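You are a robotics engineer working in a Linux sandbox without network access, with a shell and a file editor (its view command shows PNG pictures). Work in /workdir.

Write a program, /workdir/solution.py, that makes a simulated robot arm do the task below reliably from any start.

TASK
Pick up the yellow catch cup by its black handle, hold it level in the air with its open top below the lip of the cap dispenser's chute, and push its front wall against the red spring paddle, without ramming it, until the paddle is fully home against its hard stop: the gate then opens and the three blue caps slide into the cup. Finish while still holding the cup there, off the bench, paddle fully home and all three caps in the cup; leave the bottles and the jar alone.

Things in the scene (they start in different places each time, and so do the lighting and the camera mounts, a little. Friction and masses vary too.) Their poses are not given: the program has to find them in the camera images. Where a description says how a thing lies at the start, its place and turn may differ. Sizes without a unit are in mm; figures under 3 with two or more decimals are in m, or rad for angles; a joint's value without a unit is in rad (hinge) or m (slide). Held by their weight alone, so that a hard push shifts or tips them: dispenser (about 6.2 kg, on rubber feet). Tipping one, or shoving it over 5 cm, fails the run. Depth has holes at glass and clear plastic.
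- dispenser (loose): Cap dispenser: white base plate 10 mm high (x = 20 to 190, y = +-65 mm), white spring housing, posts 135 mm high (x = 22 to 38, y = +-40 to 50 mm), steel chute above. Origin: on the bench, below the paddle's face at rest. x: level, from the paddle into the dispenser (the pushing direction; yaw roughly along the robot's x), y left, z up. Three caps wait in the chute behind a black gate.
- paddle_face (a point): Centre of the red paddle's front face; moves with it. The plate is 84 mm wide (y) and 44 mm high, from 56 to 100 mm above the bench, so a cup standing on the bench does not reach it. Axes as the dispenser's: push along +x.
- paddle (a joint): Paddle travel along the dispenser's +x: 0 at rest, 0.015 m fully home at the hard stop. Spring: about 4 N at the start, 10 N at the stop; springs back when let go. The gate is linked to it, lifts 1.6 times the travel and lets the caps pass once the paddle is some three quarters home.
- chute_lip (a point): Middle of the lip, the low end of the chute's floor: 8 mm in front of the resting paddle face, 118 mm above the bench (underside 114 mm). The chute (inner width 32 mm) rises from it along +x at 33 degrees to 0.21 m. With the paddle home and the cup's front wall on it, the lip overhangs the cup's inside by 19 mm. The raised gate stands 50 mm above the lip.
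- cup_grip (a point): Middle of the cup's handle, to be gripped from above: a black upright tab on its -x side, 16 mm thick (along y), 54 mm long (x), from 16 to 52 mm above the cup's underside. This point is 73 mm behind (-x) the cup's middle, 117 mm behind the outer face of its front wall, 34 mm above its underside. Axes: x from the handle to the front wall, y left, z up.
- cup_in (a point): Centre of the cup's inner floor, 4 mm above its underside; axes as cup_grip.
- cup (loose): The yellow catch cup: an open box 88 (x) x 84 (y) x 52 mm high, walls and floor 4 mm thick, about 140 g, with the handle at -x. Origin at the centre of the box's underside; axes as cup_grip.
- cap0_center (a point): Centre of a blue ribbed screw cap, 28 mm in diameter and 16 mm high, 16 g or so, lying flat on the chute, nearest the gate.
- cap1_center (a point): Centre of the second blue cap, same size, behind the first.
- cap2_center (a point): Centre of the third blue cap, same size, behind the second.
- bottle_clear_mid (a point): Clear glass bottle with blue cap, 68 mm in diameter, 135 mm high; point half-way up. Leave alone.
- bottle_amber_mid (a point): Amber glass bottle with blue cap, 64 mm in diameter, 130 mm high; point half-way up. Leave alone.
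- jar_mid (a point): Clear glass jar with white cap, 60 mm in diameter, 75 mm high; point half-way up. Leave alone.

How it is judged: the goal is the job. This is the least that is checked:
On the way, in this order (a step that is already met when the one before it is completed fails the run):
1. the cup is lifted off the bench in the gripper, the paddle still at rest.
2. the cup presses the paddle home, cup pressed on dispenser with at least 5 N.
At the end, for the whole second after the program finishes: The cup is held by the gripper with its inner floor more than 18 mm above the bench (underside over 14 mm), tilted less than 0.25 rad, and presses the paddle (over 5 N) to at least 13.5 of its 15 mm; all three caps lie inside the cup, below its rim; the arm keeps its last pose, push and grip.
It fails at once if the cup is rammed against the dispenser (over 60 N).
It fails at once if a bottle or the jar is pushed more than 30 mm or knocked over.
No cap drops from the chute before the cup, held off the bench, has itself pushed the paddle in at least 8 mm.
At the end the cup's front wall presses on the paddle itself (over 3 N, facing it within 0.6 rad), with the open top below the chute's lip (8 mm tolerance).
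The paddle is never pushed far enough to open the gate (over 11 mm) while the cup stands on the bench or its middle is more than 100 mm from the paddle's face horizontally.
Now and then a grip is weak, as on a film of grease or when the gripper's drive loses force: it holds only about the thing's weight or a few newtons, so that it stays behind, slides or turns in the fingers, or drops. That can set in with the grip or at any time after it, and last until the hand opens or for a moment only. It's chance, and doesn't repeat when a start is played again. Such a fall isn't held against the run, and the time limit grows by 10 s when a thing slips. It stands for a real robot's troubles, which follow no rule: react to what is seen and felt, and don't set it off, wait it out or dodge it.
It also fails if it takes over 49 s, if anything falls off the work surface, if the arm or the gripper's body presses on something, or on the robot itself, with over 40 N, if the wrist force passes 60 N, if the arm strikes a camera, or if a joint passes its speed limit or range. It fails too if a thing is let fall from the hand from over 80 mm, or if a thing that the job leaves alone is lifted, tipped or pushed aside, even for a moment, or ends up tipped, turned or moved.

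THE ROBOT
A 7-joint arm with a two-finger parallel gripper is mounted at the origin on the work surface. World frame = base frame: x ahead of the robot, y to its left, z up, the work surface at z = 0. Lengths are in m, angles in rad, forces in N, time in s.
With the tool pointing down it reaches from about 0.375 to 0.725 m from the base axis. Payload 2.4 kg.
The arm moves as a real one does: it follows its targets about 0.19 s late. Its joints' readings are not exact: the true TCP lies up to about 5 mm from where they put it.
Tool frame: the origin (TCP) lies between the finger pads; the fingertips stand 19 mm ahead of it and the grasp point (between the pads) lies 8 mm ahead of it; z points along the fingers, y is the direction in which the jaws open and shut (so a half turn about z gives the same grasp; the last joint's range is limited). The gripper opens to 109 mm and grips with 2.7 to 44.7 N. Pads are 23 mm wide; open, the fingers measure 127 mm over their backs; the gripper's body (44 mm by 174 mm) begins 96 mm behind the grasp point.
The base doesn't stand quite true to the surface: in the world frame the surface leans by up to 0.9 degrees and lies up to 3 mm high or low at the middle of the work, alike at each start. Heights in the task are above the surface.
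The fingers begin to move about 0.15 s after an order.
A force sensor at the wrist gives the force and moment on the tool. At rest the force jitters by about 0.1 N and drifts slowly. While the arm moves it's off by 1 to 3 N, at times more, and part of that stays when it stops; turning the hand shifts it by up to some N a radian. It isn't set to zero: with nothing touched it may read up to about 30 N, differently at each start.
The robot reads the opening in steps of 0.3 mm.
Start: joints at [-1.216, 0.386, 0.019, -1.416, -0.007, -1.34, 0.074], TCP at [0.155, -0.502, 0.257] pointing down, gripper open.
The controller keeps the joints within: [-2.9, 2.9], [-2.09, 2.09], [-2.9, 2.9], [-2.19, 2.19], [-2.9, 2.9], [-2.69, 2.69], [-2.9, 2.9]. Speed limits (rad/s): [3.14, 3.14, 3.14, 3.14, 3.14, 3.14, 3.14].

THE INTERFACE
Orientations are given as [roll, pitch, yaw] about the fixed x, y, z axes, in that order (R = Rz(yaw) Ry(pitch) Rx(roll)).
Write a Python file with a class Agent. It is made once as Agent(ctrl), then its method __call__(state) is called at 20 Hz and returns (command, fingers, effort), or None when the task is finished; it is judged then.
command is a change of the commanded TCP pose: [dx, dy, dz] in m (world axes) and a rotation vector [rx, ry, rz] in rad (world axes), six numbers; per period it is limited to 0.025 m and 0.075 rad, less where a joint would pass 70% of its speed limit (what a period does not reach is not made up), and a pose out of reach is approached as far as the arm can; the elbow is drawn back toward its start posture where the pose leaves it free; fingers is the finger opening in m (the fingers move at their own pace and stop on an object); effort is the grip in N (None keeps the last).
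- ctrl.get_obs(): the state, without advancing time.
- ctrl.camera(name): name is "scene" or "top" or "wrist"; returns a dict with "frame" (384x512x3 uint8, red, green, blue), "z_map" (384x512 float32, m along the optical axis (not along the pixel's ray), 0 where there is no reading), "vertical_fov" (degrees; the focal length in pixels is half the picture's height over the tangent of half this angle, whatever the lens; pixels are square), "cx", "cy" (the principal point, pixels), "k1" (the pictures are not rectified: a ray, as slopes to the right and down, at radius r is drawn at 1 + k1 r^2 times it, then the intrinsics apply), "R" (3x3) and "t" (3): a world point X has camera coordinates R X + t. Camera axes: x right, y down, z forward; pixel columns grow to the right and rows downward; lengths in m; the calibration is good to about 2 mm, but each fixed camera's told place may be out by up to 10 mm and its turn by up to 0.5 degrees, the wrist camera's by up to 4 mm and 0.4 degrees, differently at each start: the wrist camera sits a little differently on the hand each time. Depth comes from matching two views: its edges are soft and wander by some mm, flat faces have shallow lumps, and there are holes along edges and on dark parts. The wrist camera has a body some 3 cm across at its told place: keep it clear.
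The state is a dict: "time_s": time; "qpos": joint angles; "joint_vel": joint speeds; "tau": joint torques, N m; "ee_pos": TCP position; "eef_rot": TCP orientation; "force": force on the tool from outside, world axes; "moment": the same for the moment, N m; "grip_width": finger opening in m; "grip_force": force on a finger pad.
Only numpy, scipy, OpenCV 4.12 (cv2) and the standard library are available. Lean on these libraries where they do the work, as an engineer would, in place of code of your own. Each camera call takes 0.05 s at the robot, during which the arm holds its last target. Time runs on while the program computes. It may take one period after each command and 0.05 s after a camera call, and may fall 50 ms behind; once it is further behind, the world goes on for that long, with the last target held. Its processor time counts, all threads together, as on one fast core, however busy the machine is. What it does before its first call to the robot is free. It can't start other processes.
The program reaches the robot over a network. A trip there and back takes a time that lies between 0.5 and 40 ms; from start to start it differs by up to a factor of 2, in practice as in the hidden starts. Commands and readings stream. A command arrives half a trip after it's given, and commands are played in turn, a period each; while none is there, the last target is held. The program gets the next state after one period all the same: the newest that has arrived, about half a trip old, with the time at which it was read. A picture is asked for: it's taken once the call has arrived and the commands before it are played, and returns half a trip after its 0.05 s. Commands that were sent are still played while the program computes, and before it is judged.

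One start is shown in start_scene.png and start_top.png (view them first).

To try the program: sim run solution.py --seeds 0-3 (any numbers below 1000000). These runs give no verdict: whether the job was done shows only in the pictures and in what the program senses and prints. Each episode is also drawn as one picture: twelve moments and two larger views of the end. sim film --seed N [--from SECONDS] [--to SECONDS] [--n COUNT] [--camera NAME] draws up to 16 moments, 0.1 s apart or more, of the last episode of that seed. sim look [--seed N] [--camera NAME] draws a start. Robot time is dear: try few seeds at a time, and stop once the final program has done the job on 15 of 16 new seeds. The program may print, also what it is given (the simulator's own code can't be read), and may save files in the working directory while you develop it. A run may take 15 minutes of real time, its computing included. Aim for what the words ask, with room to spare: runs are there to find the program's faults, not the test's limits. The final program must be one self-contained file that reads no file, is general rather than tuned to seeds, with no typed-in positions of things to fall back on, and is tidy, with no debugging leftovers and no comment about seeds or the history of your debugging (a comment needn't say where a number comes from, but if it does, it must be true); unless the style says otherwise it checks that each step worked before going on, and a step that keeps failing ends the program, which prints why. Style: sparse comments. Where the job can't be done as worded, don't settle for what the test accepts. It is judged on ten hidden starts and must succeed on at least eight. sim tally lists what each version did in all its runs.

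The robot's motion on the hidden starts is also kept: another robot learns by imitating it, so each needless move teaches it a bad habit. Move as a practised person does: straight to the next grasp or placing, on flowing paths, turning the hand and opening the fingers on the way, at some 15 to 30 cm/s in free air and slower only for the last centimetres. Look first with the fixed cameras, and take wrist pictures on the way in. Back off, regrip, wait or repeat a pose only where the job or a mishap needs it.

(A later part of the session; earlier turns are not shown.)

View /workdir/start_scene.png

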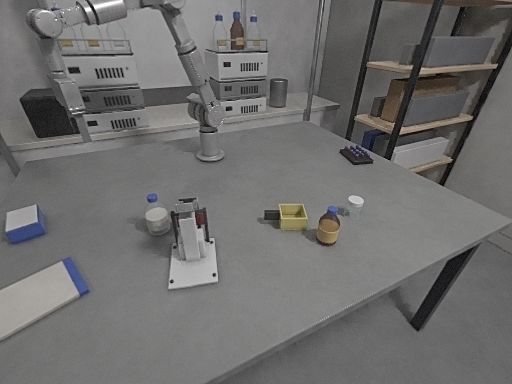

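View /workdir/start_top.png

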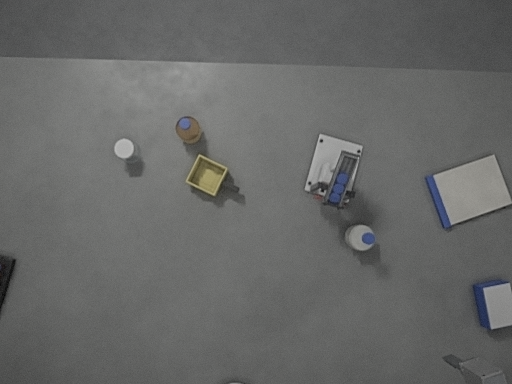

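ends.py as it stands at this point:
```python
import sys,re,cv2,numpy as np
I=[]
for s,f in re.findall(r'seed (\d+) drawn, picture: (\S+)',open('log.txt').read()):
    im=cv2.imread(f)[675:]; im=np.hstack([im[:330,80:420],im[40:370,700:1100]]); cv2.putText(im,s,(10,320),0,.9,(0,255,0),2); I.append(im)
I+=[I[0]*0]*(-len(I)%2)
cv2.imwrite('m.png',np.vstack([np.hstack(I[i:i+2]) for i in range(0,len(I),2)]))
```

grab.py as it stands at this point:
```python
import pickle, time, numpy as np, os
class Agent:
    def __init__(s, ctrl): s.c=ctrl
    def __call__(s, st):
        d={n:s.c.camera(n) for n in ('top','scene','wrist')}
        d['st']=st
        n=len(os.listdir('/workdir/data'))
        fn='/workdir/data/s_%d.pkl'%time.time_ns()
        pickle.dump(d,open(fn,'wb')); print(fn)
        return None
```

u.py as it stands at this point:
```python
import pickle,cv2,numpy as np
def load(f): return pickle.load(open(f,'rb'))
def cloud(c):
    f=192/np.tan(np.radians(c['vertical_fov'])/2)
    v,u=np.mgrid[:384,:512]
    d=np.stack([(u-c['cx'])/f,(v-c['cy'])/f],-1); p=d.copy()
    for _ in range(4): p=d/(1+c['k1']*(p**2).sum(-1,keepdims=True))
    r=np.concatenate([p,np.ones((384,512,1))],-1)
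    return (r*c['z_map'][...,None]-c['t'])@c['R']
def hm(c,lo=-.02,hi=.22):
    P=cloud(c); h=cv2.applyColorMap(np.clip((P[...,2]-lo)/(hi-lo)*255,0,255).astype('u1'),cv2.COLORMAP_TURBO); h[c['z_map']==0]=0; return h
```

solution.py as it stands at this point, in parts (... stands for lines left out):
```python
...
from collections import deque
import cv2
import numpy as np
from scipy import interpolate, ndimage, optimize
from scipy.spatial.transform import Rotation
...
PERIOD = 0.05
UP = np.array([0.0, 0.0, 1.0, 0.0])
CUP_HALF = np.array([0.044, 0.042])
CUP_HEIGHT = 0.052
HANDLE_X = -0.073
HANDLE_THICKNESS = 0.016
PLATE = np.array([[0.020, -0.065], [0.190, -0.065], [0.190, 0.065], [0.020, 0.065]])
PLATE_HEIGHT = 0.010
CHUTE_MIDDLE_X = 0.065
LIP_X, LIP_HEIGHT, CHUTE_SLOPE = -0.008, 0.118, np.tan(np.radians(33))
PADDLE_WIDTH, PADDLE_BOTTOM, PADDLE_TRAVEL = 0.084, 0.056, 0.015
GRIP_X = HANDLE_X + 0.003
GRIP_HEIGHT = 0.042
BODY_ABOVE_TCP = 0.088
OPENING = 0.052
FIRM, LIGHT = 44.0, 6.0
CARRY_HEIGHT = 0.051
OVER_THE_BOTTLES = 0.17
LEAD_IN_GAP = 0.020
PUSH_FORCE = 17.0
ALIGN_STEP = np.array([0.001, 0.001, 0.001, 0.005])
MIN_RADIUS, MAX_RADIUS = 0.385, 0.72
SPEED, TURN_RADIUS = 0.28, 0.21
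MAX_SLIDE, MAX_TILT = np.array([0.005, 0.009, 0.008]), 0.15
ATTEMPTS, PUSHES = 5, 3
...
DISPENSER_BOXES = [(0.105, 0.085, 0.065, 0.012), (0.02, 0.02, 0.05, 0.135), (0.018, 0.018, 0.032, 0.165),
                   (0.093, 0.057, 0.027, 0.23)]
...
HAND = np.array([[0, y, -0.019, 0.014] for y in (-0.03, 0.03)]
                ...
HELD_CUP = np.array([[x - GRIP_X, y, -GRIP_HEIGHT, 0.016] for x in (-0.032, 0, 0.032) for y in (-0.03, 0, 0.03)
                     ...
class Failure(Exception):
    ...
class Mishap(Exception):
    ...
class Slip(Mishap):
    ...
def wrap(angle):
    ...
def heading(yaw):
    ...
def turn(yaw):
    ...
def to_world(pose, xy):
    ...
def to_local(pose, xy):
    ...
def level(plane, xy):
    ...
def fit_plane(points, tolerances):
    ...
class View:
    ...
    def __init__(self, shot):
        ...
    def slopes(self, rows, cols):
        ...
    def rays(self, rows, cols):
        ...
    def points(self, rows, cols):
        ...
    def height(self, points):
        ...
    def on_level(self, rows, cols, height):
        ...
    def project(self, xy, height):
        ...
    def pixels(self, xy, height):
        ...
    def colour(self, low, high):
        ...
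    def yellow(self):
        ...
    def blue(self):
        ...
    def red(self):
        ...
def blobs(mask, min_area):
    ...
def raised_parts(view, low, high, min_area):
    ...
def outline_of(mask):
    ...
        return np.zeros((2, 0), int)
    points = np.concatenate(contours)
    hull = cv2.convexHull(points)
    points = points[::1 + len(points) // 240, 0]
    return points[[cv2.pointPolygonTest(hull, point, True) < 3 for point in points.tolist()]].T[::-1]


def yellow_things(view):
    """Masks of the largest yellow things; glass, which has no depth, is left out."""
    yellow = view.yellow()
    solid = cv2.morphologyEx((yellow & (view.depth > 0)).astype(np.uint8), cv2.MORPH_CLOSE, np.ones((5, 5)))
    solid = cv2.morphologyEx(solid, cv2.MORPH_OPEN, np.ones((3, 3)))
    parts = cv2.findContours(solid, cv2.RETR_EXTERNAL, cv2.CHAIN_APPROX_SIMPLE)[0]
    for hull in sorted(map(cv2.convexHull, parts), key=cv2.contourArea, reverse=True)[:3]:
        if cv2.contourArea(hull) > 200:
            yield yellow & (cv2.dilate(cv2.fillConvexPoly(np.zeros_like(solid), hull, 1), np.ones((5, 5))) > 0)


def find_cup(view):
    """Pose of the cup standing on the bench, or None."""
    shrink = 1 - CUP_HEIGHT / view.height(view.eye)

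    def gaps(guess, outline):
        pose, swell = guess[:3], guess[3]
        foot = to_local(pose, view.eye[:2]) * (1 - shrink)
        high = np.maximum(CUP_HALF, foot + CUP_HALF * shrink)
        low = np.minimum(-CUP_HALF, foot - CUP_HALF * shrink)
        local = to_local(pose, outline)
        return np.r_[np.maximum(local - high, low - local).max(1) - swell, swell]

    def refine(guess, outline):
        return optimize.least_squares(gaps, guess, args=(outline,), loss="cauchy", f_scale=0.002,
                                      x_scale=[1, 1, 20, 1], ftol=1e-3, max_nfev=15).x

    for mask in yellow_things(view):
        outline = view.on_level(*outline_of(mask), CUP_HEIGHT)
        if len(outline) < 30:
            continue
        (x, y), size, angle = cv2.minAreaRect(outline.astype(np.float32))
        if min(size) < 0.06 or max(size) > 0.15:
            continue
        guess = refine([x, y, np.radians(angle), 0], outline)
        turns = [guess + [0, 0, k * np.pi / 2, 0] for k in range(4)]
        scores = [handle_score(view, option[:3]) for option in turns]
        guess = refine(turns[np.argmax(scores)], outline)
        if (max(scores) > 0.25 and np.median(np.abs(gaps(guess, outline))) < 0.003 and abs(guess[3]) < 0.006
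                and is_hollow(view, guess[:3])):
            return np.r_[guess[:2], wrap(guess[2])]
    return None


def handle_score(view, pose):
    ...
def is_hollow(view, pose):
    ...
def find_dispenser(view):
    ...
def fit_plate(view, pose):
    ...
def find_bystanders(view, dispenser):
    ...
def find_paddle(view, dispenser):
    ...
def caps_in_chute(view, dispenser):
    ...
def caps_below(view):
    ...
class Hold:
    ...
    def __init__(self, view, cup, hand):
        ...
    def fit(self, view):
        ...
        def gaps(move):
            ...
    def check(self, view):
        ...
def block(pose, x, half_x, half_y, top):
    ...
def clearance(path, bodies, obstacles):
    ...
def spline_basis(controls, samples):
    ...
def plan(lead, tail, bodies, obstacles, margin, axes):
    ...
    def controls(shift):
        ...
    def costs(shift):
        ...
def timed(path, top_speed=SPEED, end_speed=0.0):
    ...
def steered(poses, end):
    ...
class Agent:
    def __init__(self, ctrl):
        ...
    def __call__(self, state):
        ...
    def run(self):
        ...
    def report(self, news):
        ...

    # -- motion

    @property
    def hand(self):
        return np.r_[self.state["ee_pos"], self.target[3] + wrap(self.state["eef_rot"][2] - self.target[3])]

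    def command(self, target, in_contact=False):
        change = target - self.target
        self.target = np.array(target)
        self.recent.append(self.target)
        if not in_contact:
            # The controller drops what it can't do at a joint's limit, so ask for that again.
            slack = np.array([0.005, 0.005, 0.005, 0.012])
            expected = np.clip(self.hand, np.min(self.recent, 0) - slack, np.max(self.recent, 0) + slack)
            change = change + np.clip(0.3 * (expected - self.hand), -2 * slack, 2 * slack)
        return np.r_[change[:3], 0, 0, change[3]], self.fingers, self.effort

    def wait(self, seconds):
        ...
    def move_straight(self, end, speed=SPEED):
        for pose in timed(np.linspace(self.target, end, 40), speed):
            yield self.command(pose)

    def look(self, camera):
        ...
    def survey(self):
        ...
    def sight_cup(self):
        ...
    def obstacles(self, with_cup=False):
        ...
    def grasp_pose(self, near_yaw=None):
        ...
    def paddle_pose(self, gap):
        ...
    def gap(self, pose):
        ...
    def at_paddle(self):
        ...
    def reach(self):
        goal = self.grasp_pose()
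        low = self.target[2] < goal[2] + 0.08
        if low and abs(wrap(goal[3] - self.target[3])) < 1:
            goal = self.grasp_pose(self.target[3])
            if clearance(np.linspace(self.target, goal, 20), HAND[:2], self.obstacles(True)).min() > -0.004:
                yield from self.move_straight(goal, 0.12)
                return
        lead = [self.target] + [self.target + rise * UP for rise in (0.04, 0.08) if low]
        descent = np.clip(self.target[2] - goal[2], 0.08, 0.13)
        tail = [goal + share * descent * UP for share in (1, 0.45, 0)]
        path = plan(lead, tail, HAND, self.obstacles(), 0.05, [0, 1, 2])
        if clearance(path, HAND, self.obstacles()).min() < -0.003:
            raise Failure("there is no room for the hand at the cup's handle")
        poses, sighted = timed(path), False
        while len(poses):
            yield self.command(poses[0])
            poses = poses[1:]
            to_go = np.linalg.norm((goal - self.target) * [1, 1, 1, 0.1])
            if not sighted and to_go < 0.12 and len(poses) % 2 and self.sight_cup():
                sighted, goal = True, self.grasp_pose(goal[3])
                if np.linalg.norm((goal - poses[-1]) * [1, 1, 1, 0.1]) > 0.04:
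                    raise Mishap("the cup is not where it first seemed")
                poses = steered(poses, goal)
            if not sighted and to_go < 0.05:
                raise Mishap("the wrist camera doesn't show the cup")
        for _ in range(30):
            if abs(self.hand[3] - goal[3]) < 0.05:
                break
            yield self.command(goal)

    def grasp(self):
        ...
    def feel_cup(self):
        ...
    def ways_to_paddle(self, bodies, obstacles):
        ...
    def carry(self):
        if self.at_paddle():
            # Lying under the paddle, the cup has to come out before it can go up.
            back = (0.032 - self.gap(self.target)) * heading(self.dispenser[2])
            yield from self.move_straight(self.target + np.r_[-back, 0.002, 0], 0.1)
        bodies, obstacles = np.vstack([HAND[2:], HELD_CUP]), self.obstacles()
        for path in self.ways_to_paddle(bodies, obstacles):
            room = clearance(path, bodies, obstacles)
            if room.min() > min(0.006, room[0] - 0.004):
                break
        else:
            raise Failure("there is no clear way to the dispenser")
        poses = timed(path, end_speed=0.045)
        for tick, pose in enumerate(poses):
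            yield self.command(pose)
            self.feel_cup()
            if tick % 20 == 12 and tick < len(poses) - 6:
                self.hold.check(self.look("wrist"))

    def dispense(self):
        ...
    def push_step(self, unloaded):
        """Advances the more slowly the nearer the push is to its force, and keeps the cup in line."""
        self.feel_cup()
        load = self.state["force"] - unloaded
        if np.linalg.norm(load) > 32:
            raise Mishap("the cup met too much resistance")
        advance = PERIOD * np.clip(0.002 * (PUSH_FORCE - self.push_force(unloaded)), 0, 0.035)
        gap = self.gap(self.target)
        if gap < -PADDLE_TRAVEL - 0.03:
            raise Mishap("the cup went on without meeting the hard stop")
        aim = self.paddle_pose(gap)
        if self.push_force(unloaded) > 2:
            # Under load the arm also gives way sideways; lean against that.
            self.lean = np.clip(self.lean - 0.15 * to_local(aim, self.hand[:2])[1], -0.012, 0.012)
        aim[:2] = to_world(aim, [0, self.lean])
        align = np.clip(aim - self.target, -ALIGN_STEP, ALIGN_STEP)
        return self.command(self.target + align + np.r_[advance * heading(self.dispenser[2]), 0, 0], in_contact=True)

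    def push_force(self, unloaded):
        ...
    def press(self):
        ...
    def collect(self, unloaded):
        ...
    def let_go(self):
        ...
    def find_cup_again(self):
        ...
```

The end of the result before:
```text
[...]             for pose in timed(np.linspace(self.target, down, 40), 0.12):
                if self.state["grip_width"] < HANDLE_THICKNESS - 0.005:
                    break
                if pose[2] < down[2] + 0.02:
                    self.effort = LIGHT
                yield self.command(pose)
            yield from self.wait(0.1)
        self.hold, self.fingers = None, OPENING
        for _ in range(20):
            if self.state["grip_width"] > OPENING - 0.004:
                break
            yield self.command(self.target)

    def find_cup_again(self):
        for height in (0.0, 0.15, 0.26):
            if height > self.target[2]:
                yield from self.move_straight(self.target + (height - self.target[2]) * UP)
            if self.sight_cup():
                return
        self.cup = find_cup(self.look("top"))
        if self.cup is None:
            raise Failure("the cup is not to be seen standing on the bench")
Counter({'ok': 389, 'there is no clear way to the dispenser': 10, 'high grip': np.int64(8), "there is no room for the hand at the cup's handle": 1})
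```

```bash
cd /workdir; python3 - <<'E'
s=open('solution.py').read()
s=s.replace("def command(self, target, in_contact=False):","def command(self, target, make_up=False):").replace("        if not in_contact:\n","        if make_up:\n").replace(", 0, 0], in_contact=True)",", 0, 0])")
s=s.replace("yield self.command(poses[0])","yield self.command(poses[0], make_up=True)").replace("yield self.command(goal)","yield self.command(goal, make_up=True)")
s=s.replace("""            yield self.command(pose)
            self.feel_cup()""","""            yield self.command(pose, make_up=True)
            self.feel_cup()""")
s=s.replace("poses, sighted = timed(path), False","poses, sighted = timed(path), low")
s=s.replace("can't do at a joint's limit, so","can't do at its limits, so")
open('solution.py','w').write(s)
E
sim run solution.py --seeds 100-107 | tee log.txt | grep -v drawn; python3 ends.py
```

View /workdir/m.png

```text
seed 100: ran (11.48 s)
  peaks (forces smoothed over 0.04 s; joint_speed as a share of its limit): {'wrist_N': 17.45, 'joint_speed': 0.37}
  printed:
    10.1 s: paddle home at 18 N, chute empty, caps seen in the cup
seed 101: ran (12.0 s)
  peaks (forces smoothed over 0.04 s; joint_speed as a share of its limit): {'wrist_N': 17.82, 'joint_speed': 0.21}
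  printed:
    10.6 s: paddle home at 17 N, chute empty, caps seen in the cup
seed 102: ran (13.14 s)
  peaks (forces smoothed over 0.04 s; joint_speed as a share of its limit): {'wrist_N': 20.93, 'joint_speed': 0.24}
  printed:
    11.8 s: paddle home at 19 N, chute empty, caps seen in the cup
seed 103: ran (12.45 s)
  peaks (forces smoothed over 0.04 s; joint_speed as a share of its limit): {'wrist_N': 20.02, 'joint_speed': 0.29}
  printed:
    11.1 s: paddle home at 18 N, chute empty, caps seen in the cup
seed 104: ran (11.17 s)
  peaks (forces smoothed over 0.04 s; joint_speed as a share of its limit): {'wrist_N': 17.31, 'joint_speed': 0.45}
  printed:
    9.8 s: paddle home at 17 N, chute empty, caps seen in the cup
seed 105: ran (13.09 s)
  peaks (forces smoothed over 0.04 s; joint_speed as a share of its limit): {'wrist_N': 18.89, 'joint_speed': 0.29}
  printed:
    11.7 s: paddle home at 18 N, chute empty, caps seen in the cup
seed 106: ran (14.15 s)
  peaks (forces smoothed over 0.04 s; joint_speed as a share of its limit): {'wrist_N': 18.65, 'joint_speed': 0.39}
  printed:
    6.8 s: the cup slipped: its front by 22 mm, turning 0.20 rad
    12.8 s: paddle home at 18 N, chute empty, caps seen in the cup
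seed 107: ran (12.31 s)
  peaks (forces smoothed over 0.04 s; joint_speed as a share of its limit): {'wrist_N': 17.08, 'joint_speed': 0.48}
  printed:
    10.9 s: paddle home at 17 N, chute empty, caps seen in the cup
8 run
```

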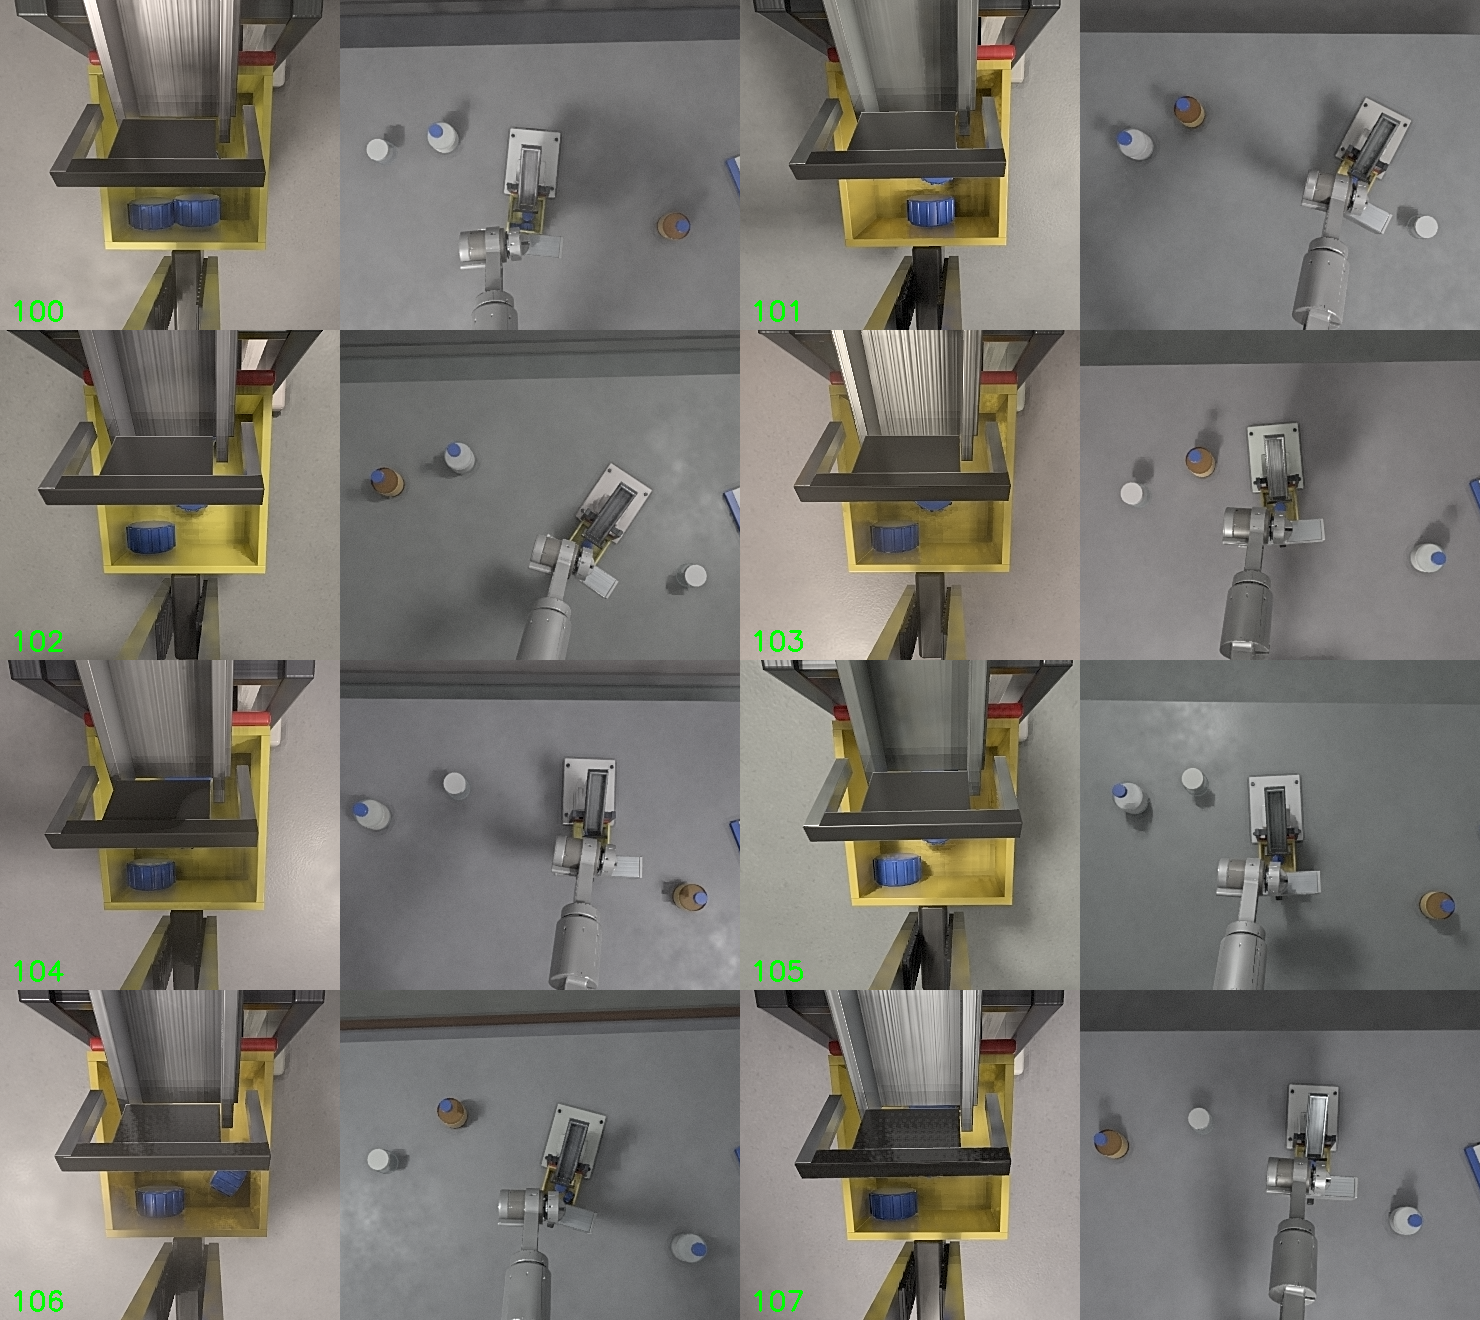

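```bash
cd /workdir; sim run solution.py --seeds 108-115 | tee log.txt | grep -v drawn; python3 ends.py; sim tally
```

View /workdir/m.png

```text
seed 108: ran (12.15 s)
  peaks (forces smoothed over 0.04 s; joint_speed as a share of its limit): {'wrist_N': 17.74, 'joint_speed': 0.38}
  printed:
    10.8 s: paddle home at 17 N, chute empty, caps seen in the cup
seed 109: ran (15.76 s)
  peaks (forces smoothed over 0.04 s; joint_speed as a share of its limit): {'wrist_N': 21.16, 'joint_speed': 0.3}
  printed:
    6.1 s: the grip has lost its force
    14.4 s: paddle home at 19 N, chute empty, caps seen in the cup
seed 110: ran (17.05 s, 0.07 s of it while the program computed)
  peaks (forces smoothed over 0.04 s; joint_speed as a share of its limit): {'wrist_N': 19.81, 'joint_speed': 0.31}
  printed:
    8.2 s: the cup slipped: its front by 19 mm, turning 0.18 rad
    15.7 s: paddle home at 18 N, chute empty, caps seen in the cup
seed 111: ran (12.45 s)
  peaks (forces smoothed over 0.04 s; joint_speed as a share of its limit): {'wrist_N': 18.65, 'joint_speed': 0.2}
  printed:
    11.1 s: paddle home at 18 N, chute empty, caps seen in the cup
seed 112: ran (14.07 s)
  peaks (forces smoothed over 0.04 s; joint_speed as a share of its limit): {'wrist_N': 22.14, 'joint_speed': 0.29}
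  printed:
    12.7 s: paddle home at 20 N, chute empty, caps seen in the cup
seed 113: ran (1.51 s)
  peaks (forces smoothed over 0.04 s; joint_speed as a share of its limit): {'wrist_N': 0.02, 'joint_speed': 0.0}
  printed:
    0.0 s: stopped, because the cup was not found
seed 114: ran (11.5 s)
  peaks (forces smoothed over 0.04 s; joint_speed as a share of its limit): {'wrist_N': 16.86, 'joint_speed': 0.16}
  printed:
    10.1 s: paddle home at 17 N, chute empty, caps seen in the cup
seed 115: ran (11.8 s)
  peaks (forces smoothed over 0.04 s; joint_speed as a share of its limit): {'wrist_N': 18.1, 'joint_speed': 0.25}
  printed:
    10.4 s: paddle home at 18 N, chute empty, caps seen in the cup
8 run
versions 1-5: 25 runs
version 6, dev.py: 4 runs, on seeds 43-44,50,60; peak wrist force 18 N, highest fall 42 mm, largest shift of a thing to be left alone 0 mm
version 7, dev.py: 1 runs, on seeds 4; peak wrist force 20 N, highest fall 32 mm, largest shift of a thing to be left alone 0 mm
version 8, dev.py: 1 runs, on seeds 5; peak wrist force 19 N, highest fall 34 mm, largest shift of a thing to be left alone 0 mm
version 9, dev.py: 1 runs, on seeds 6; peak wrist force 17 N, highest fall 29 mm, largest shift of a thing to be left alone 0 mm
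version 10, dev.py: 1 runs, on seeds 8; peak wrist force 17 N, highest fall 38 mm, largest shift of a thing to be left alone 0 mm
version 11, dev.py: 1 runs, on seeds 9; peak wrist force 18 N, highest fall 41 mm, largest shift of a thing to be left alone 0 mm
version 12, dev.py: 1 runs, on seeds 10; peak wrist force 18 N, highest fall 37 mm, largest shift of a thing to be left alone 0 mm
version 13, dev.py: 1 runs, on seeds 11; peak wrist force 26 N, highest fall 34 mm, largest shift of a thing to be left alone 0 mm
version 14, dev.py: 1 runs, on seeds 12; peak wrist force 17 N, highest fall 38 mm, largest shift of a thing to be left alone 0 mm
version 15, dev.py: 1 runs, on seeds 13; peak wrist force 18 N, highest fall 32 mm, largest shift of a thing to be left alone 0 mm
version 16, dev.py: 3 runs, on seeds 10,12,44; peak wrist force 20 N, highest fall 38 mm, largest shift of a thing to be left alone 0 mm
version 17, solution.py as it stands: 16 runs, on seeds 100-115; peak wrist force 22 N, highest fall 43 mm, largest shift of a thing to be left alone 0 mm
```

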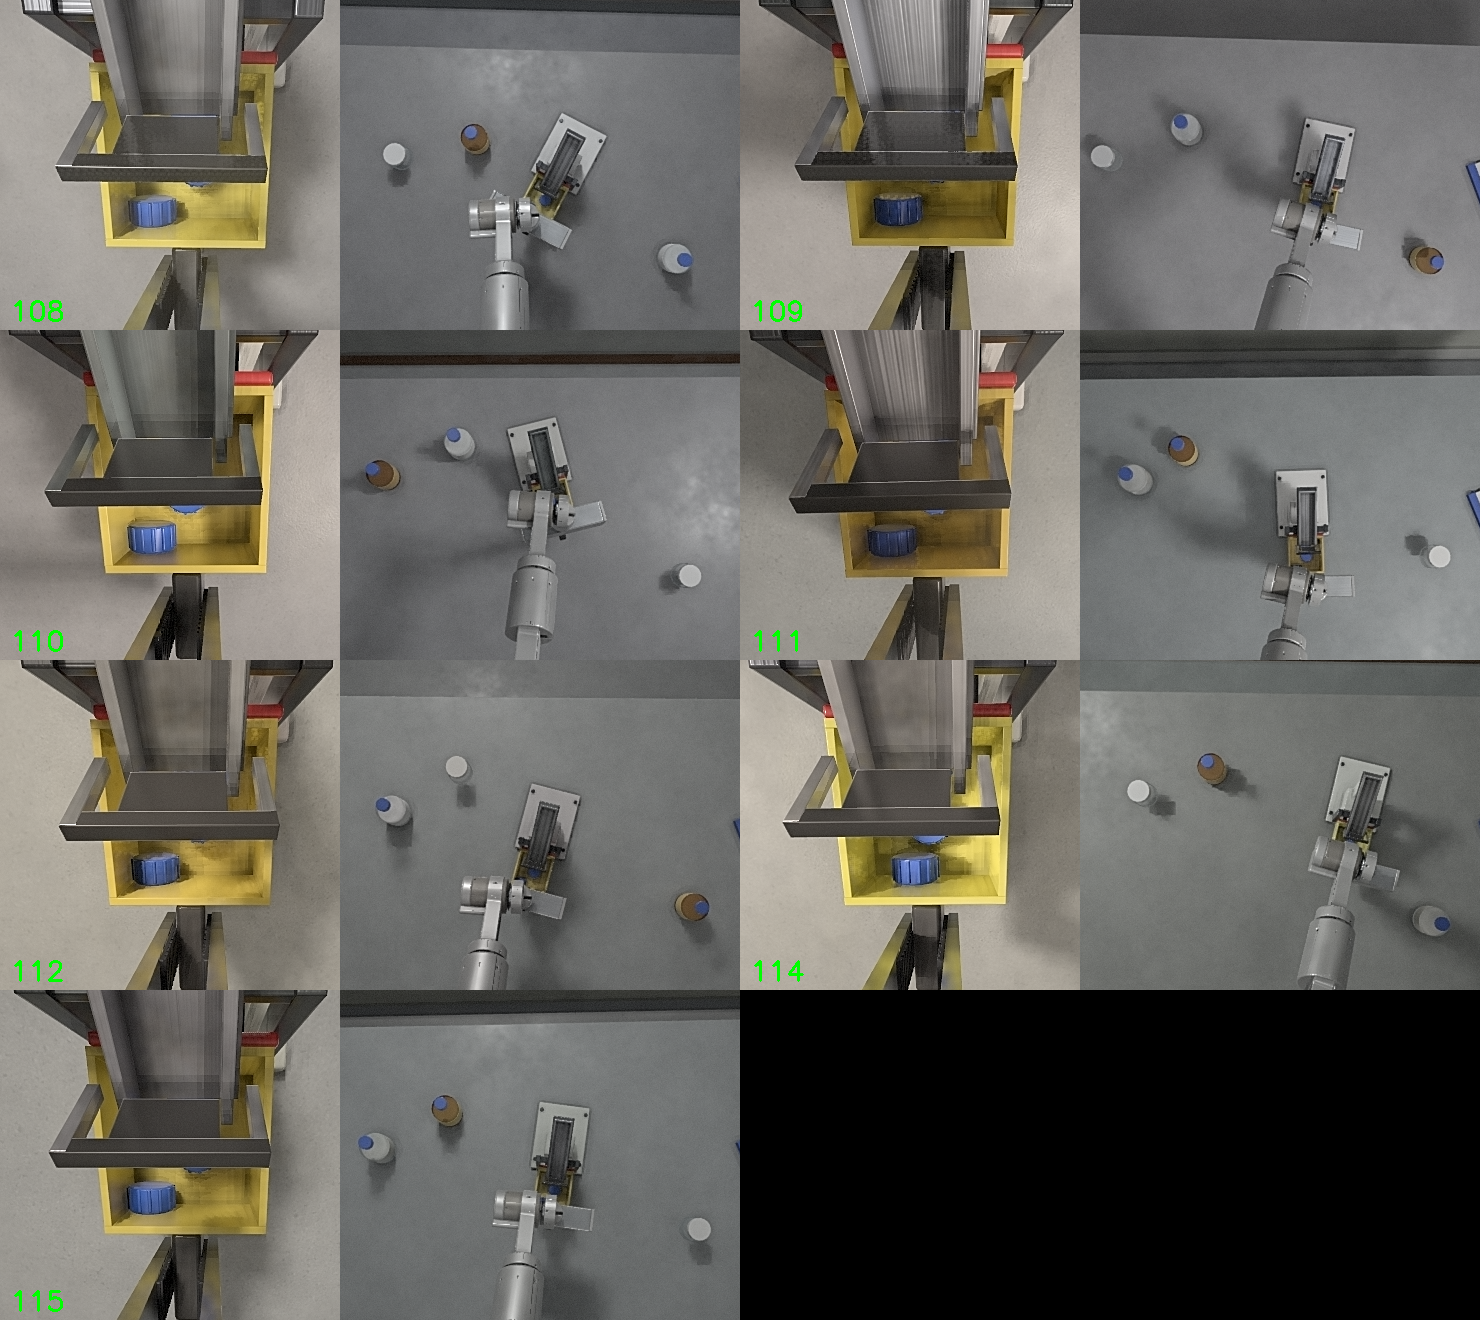

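```bash
cd /workdir; sim run grab.py --seeds 113 >/dev/null; mv data/s_*.pkl data/start113.pkl; python3 - <<'E'
from solution import *; import solution as S; from u import *
c=load('data/start113.pkl')['top']; v=View(c)
hs=S.handle_score
def h(v,p): r=hs(v,p); print('  handle',p.round(3),round(r,2)); return r
S.handle_score=h; print(S.find_cup(v))
im=v.rgb[...,::-1].copy(); m=im.copy(); m[v.yellow()]=(255,0,255)
for k in yellow_things(v):
    r,cc=outline_of(k); m[r,cc]=(0,255,0); print(k.sum(),len(r),cv2.minAreaRect(v.on_level(r,cc,.052).astype('f4')))
cv2.imwrite('m.png',np.hstack([cv2.resize(i[90:290,80:280],None,fx=3.2,fy=3.2,interpolation=0) for i in (im,m,hm(c))]))
E
```

View /workdir/m.png

```text
None
1445 113 ((0.6469327211380005, 0.2897815704345703), (0.1733623743057251, 0.10894402116537094), 78.96412658691406)
```

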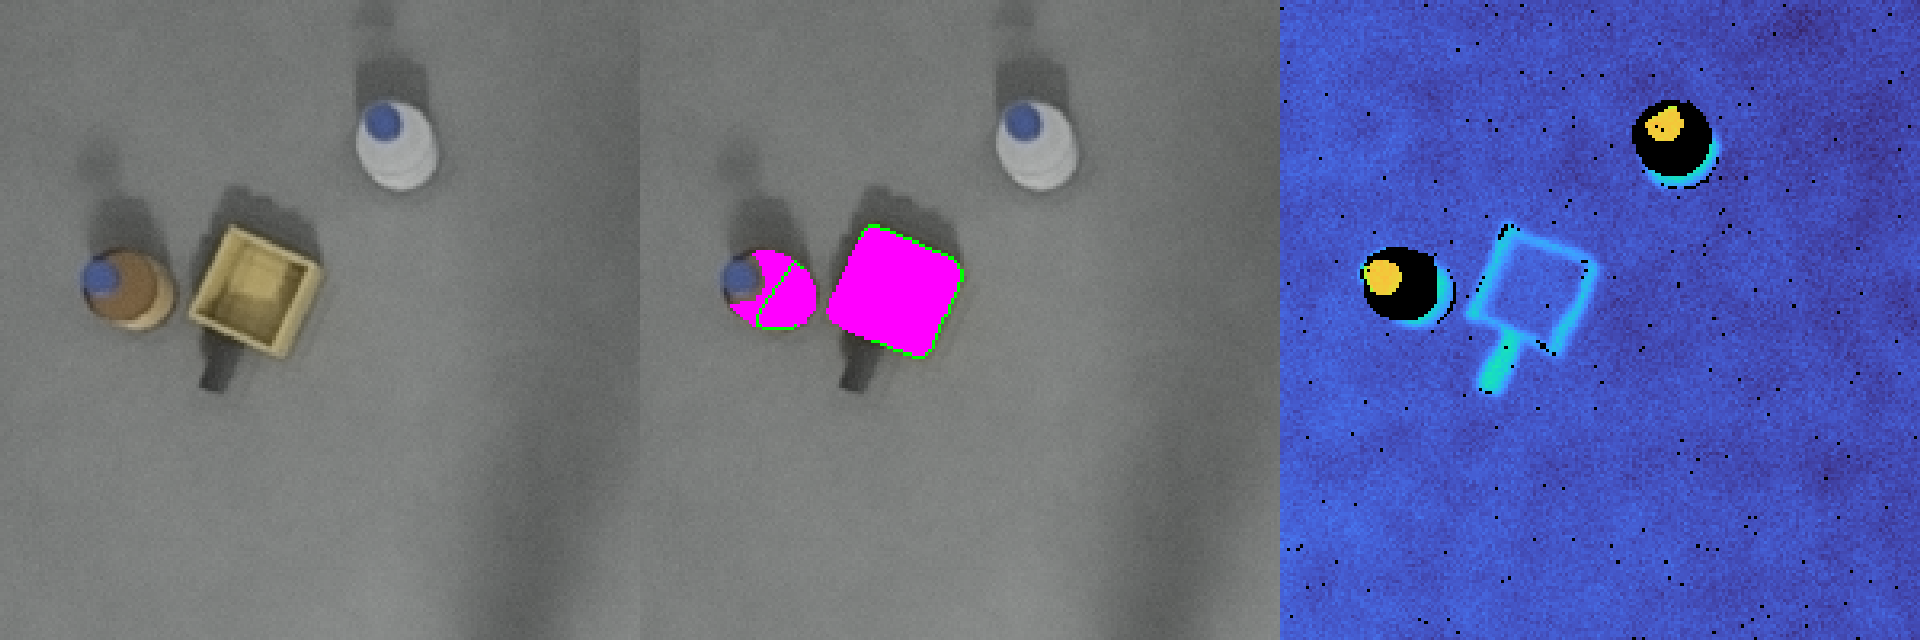

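```bash
cd /workdir; cp solution.py v17.py; python3 - <<'E'
s=open('solution.py').read()
a=s.index('def yellow_things'); b=s.index('def find_cup(')
s=s[:a]+'''def yellow_things(view):
    """Masks of the largest yellow things. Thick cores come first, which parts the cup from a bottle's label."""
    yellow = view.yellow()
    read = cv2.morphologyEx((view.depth > 0).astype(np.uint8), cv2.MORPH_CLOSE, np.ones((3, 3)))
    parts = cv2.findContours(yellow & read, cv2.RETR_EXTERNAL, cv2.CHAIN_APPROX_SIMPLE)[0]
    thickness = cv2.distanceTransform(cv2.drawContours(np.zeros_like(read), parts, -1, 1, cv2.FILLED), cv2.DIST_L2, 3)
    for radius in (0.018 * view.focal / view.eye[2], 1.5):
        cores = cv2.findContours((thickness > radius).astype(np.uint8), cv2.RETR_EXTERNAL, cv2.CHAIN_APPROX_SIMPLE)[0]
        for hull in sorted(map(cv2.convexHull, cores), key=cv2.contourArea, reverse=True)[:3]:
            away = cv2.distanceTransform(cv2.fillConvexPoly(np.ones_like(read), hull, 0), cv2.DIST_L2, 3)
            yield yellow & (away < 1.3 * radius + 1.5)


'''+s[b:]
open('solution.py','w').write(s)
E
cat > t8.py <<'E'
import solution as N, v17 as O, glob, time; from u import *
np.set_printoptions(linewidth=200,suppress=True,precision=4)
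D=[];T=[];n=0
def cmp(name,c):
    global n; n+=1
    a=O.find_cup(O.View(c)); t=time.time(); b=N.find_cup(N.View(c)); T.append(time.time()-t)
    if a is None or b is None: print(name,a,b)
    else: D.append(np.abs(np.r_[b[:2]-a[:2],N.wrap(b[2]-a[2])]))
for f in glob.glob('data/start*.pkl'): cmp(f,load(f)['top'])
for f in glob.glob('data/run*.pkl'):
    log,pics=load(f)
    for k,(i,nm,c,st) in enumerate(pics):
        if k==0 or log[i-1][2] in('grasp','reach') or 'reach' in log[min(i,len(log)-1)][2]: cmp(f'{f} {k}',c)
print(n,np.max(D,0),np.percentile(T,[50,100]))
# paste the amber bottle ever closer to the cup
c=load('data/start113.pkl')['top']
for dx,dy in((2,0),(3,0),(4,0),(6,0),(8,-8),(12,-14),(10,-10)):
    d=dict(c,frame=c['frame'].copy(),z_map=c['z_map'].copy()); yy,xx=np.mgrid[:384,:512]; r,cc=np.nonzero((xx-120)**2/15.5**2+(yy-180.5)**2/13.5**2<1)
    d['frame'][r+dy,cc+dx]=c['frame'][r,cc]; d['z_map'][r+dy,cc+dx]=c['z_map'][r,cc]; print(dx,dy,N.find_cup(N.View(d)))
E
OMP_NUM_THREADS=1 python3 t8.py; awk 'length>120' solution.py
```

```text
data/start113.pkl None [ 0.643   0.265  -0.4109]
107 [0.0001 0.0001 0.0016] [0.0176 0.0571]
2 0 [ 0.643   0.265  -0.4109]
3 0 [ 0.6434  0.2658 -0.4293]
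4 0 [ 0.6435  0.2658 -0.4294]
6 0 [ 0.6435  0.2664 -0.4228]
8 -8 [ 0.6436  0.2665 -0.4178]
12 -14 [ 0.6437  0.2668 -0.406 ]
10 -10 [ 0.6436  0.2666 -0.4129]
```

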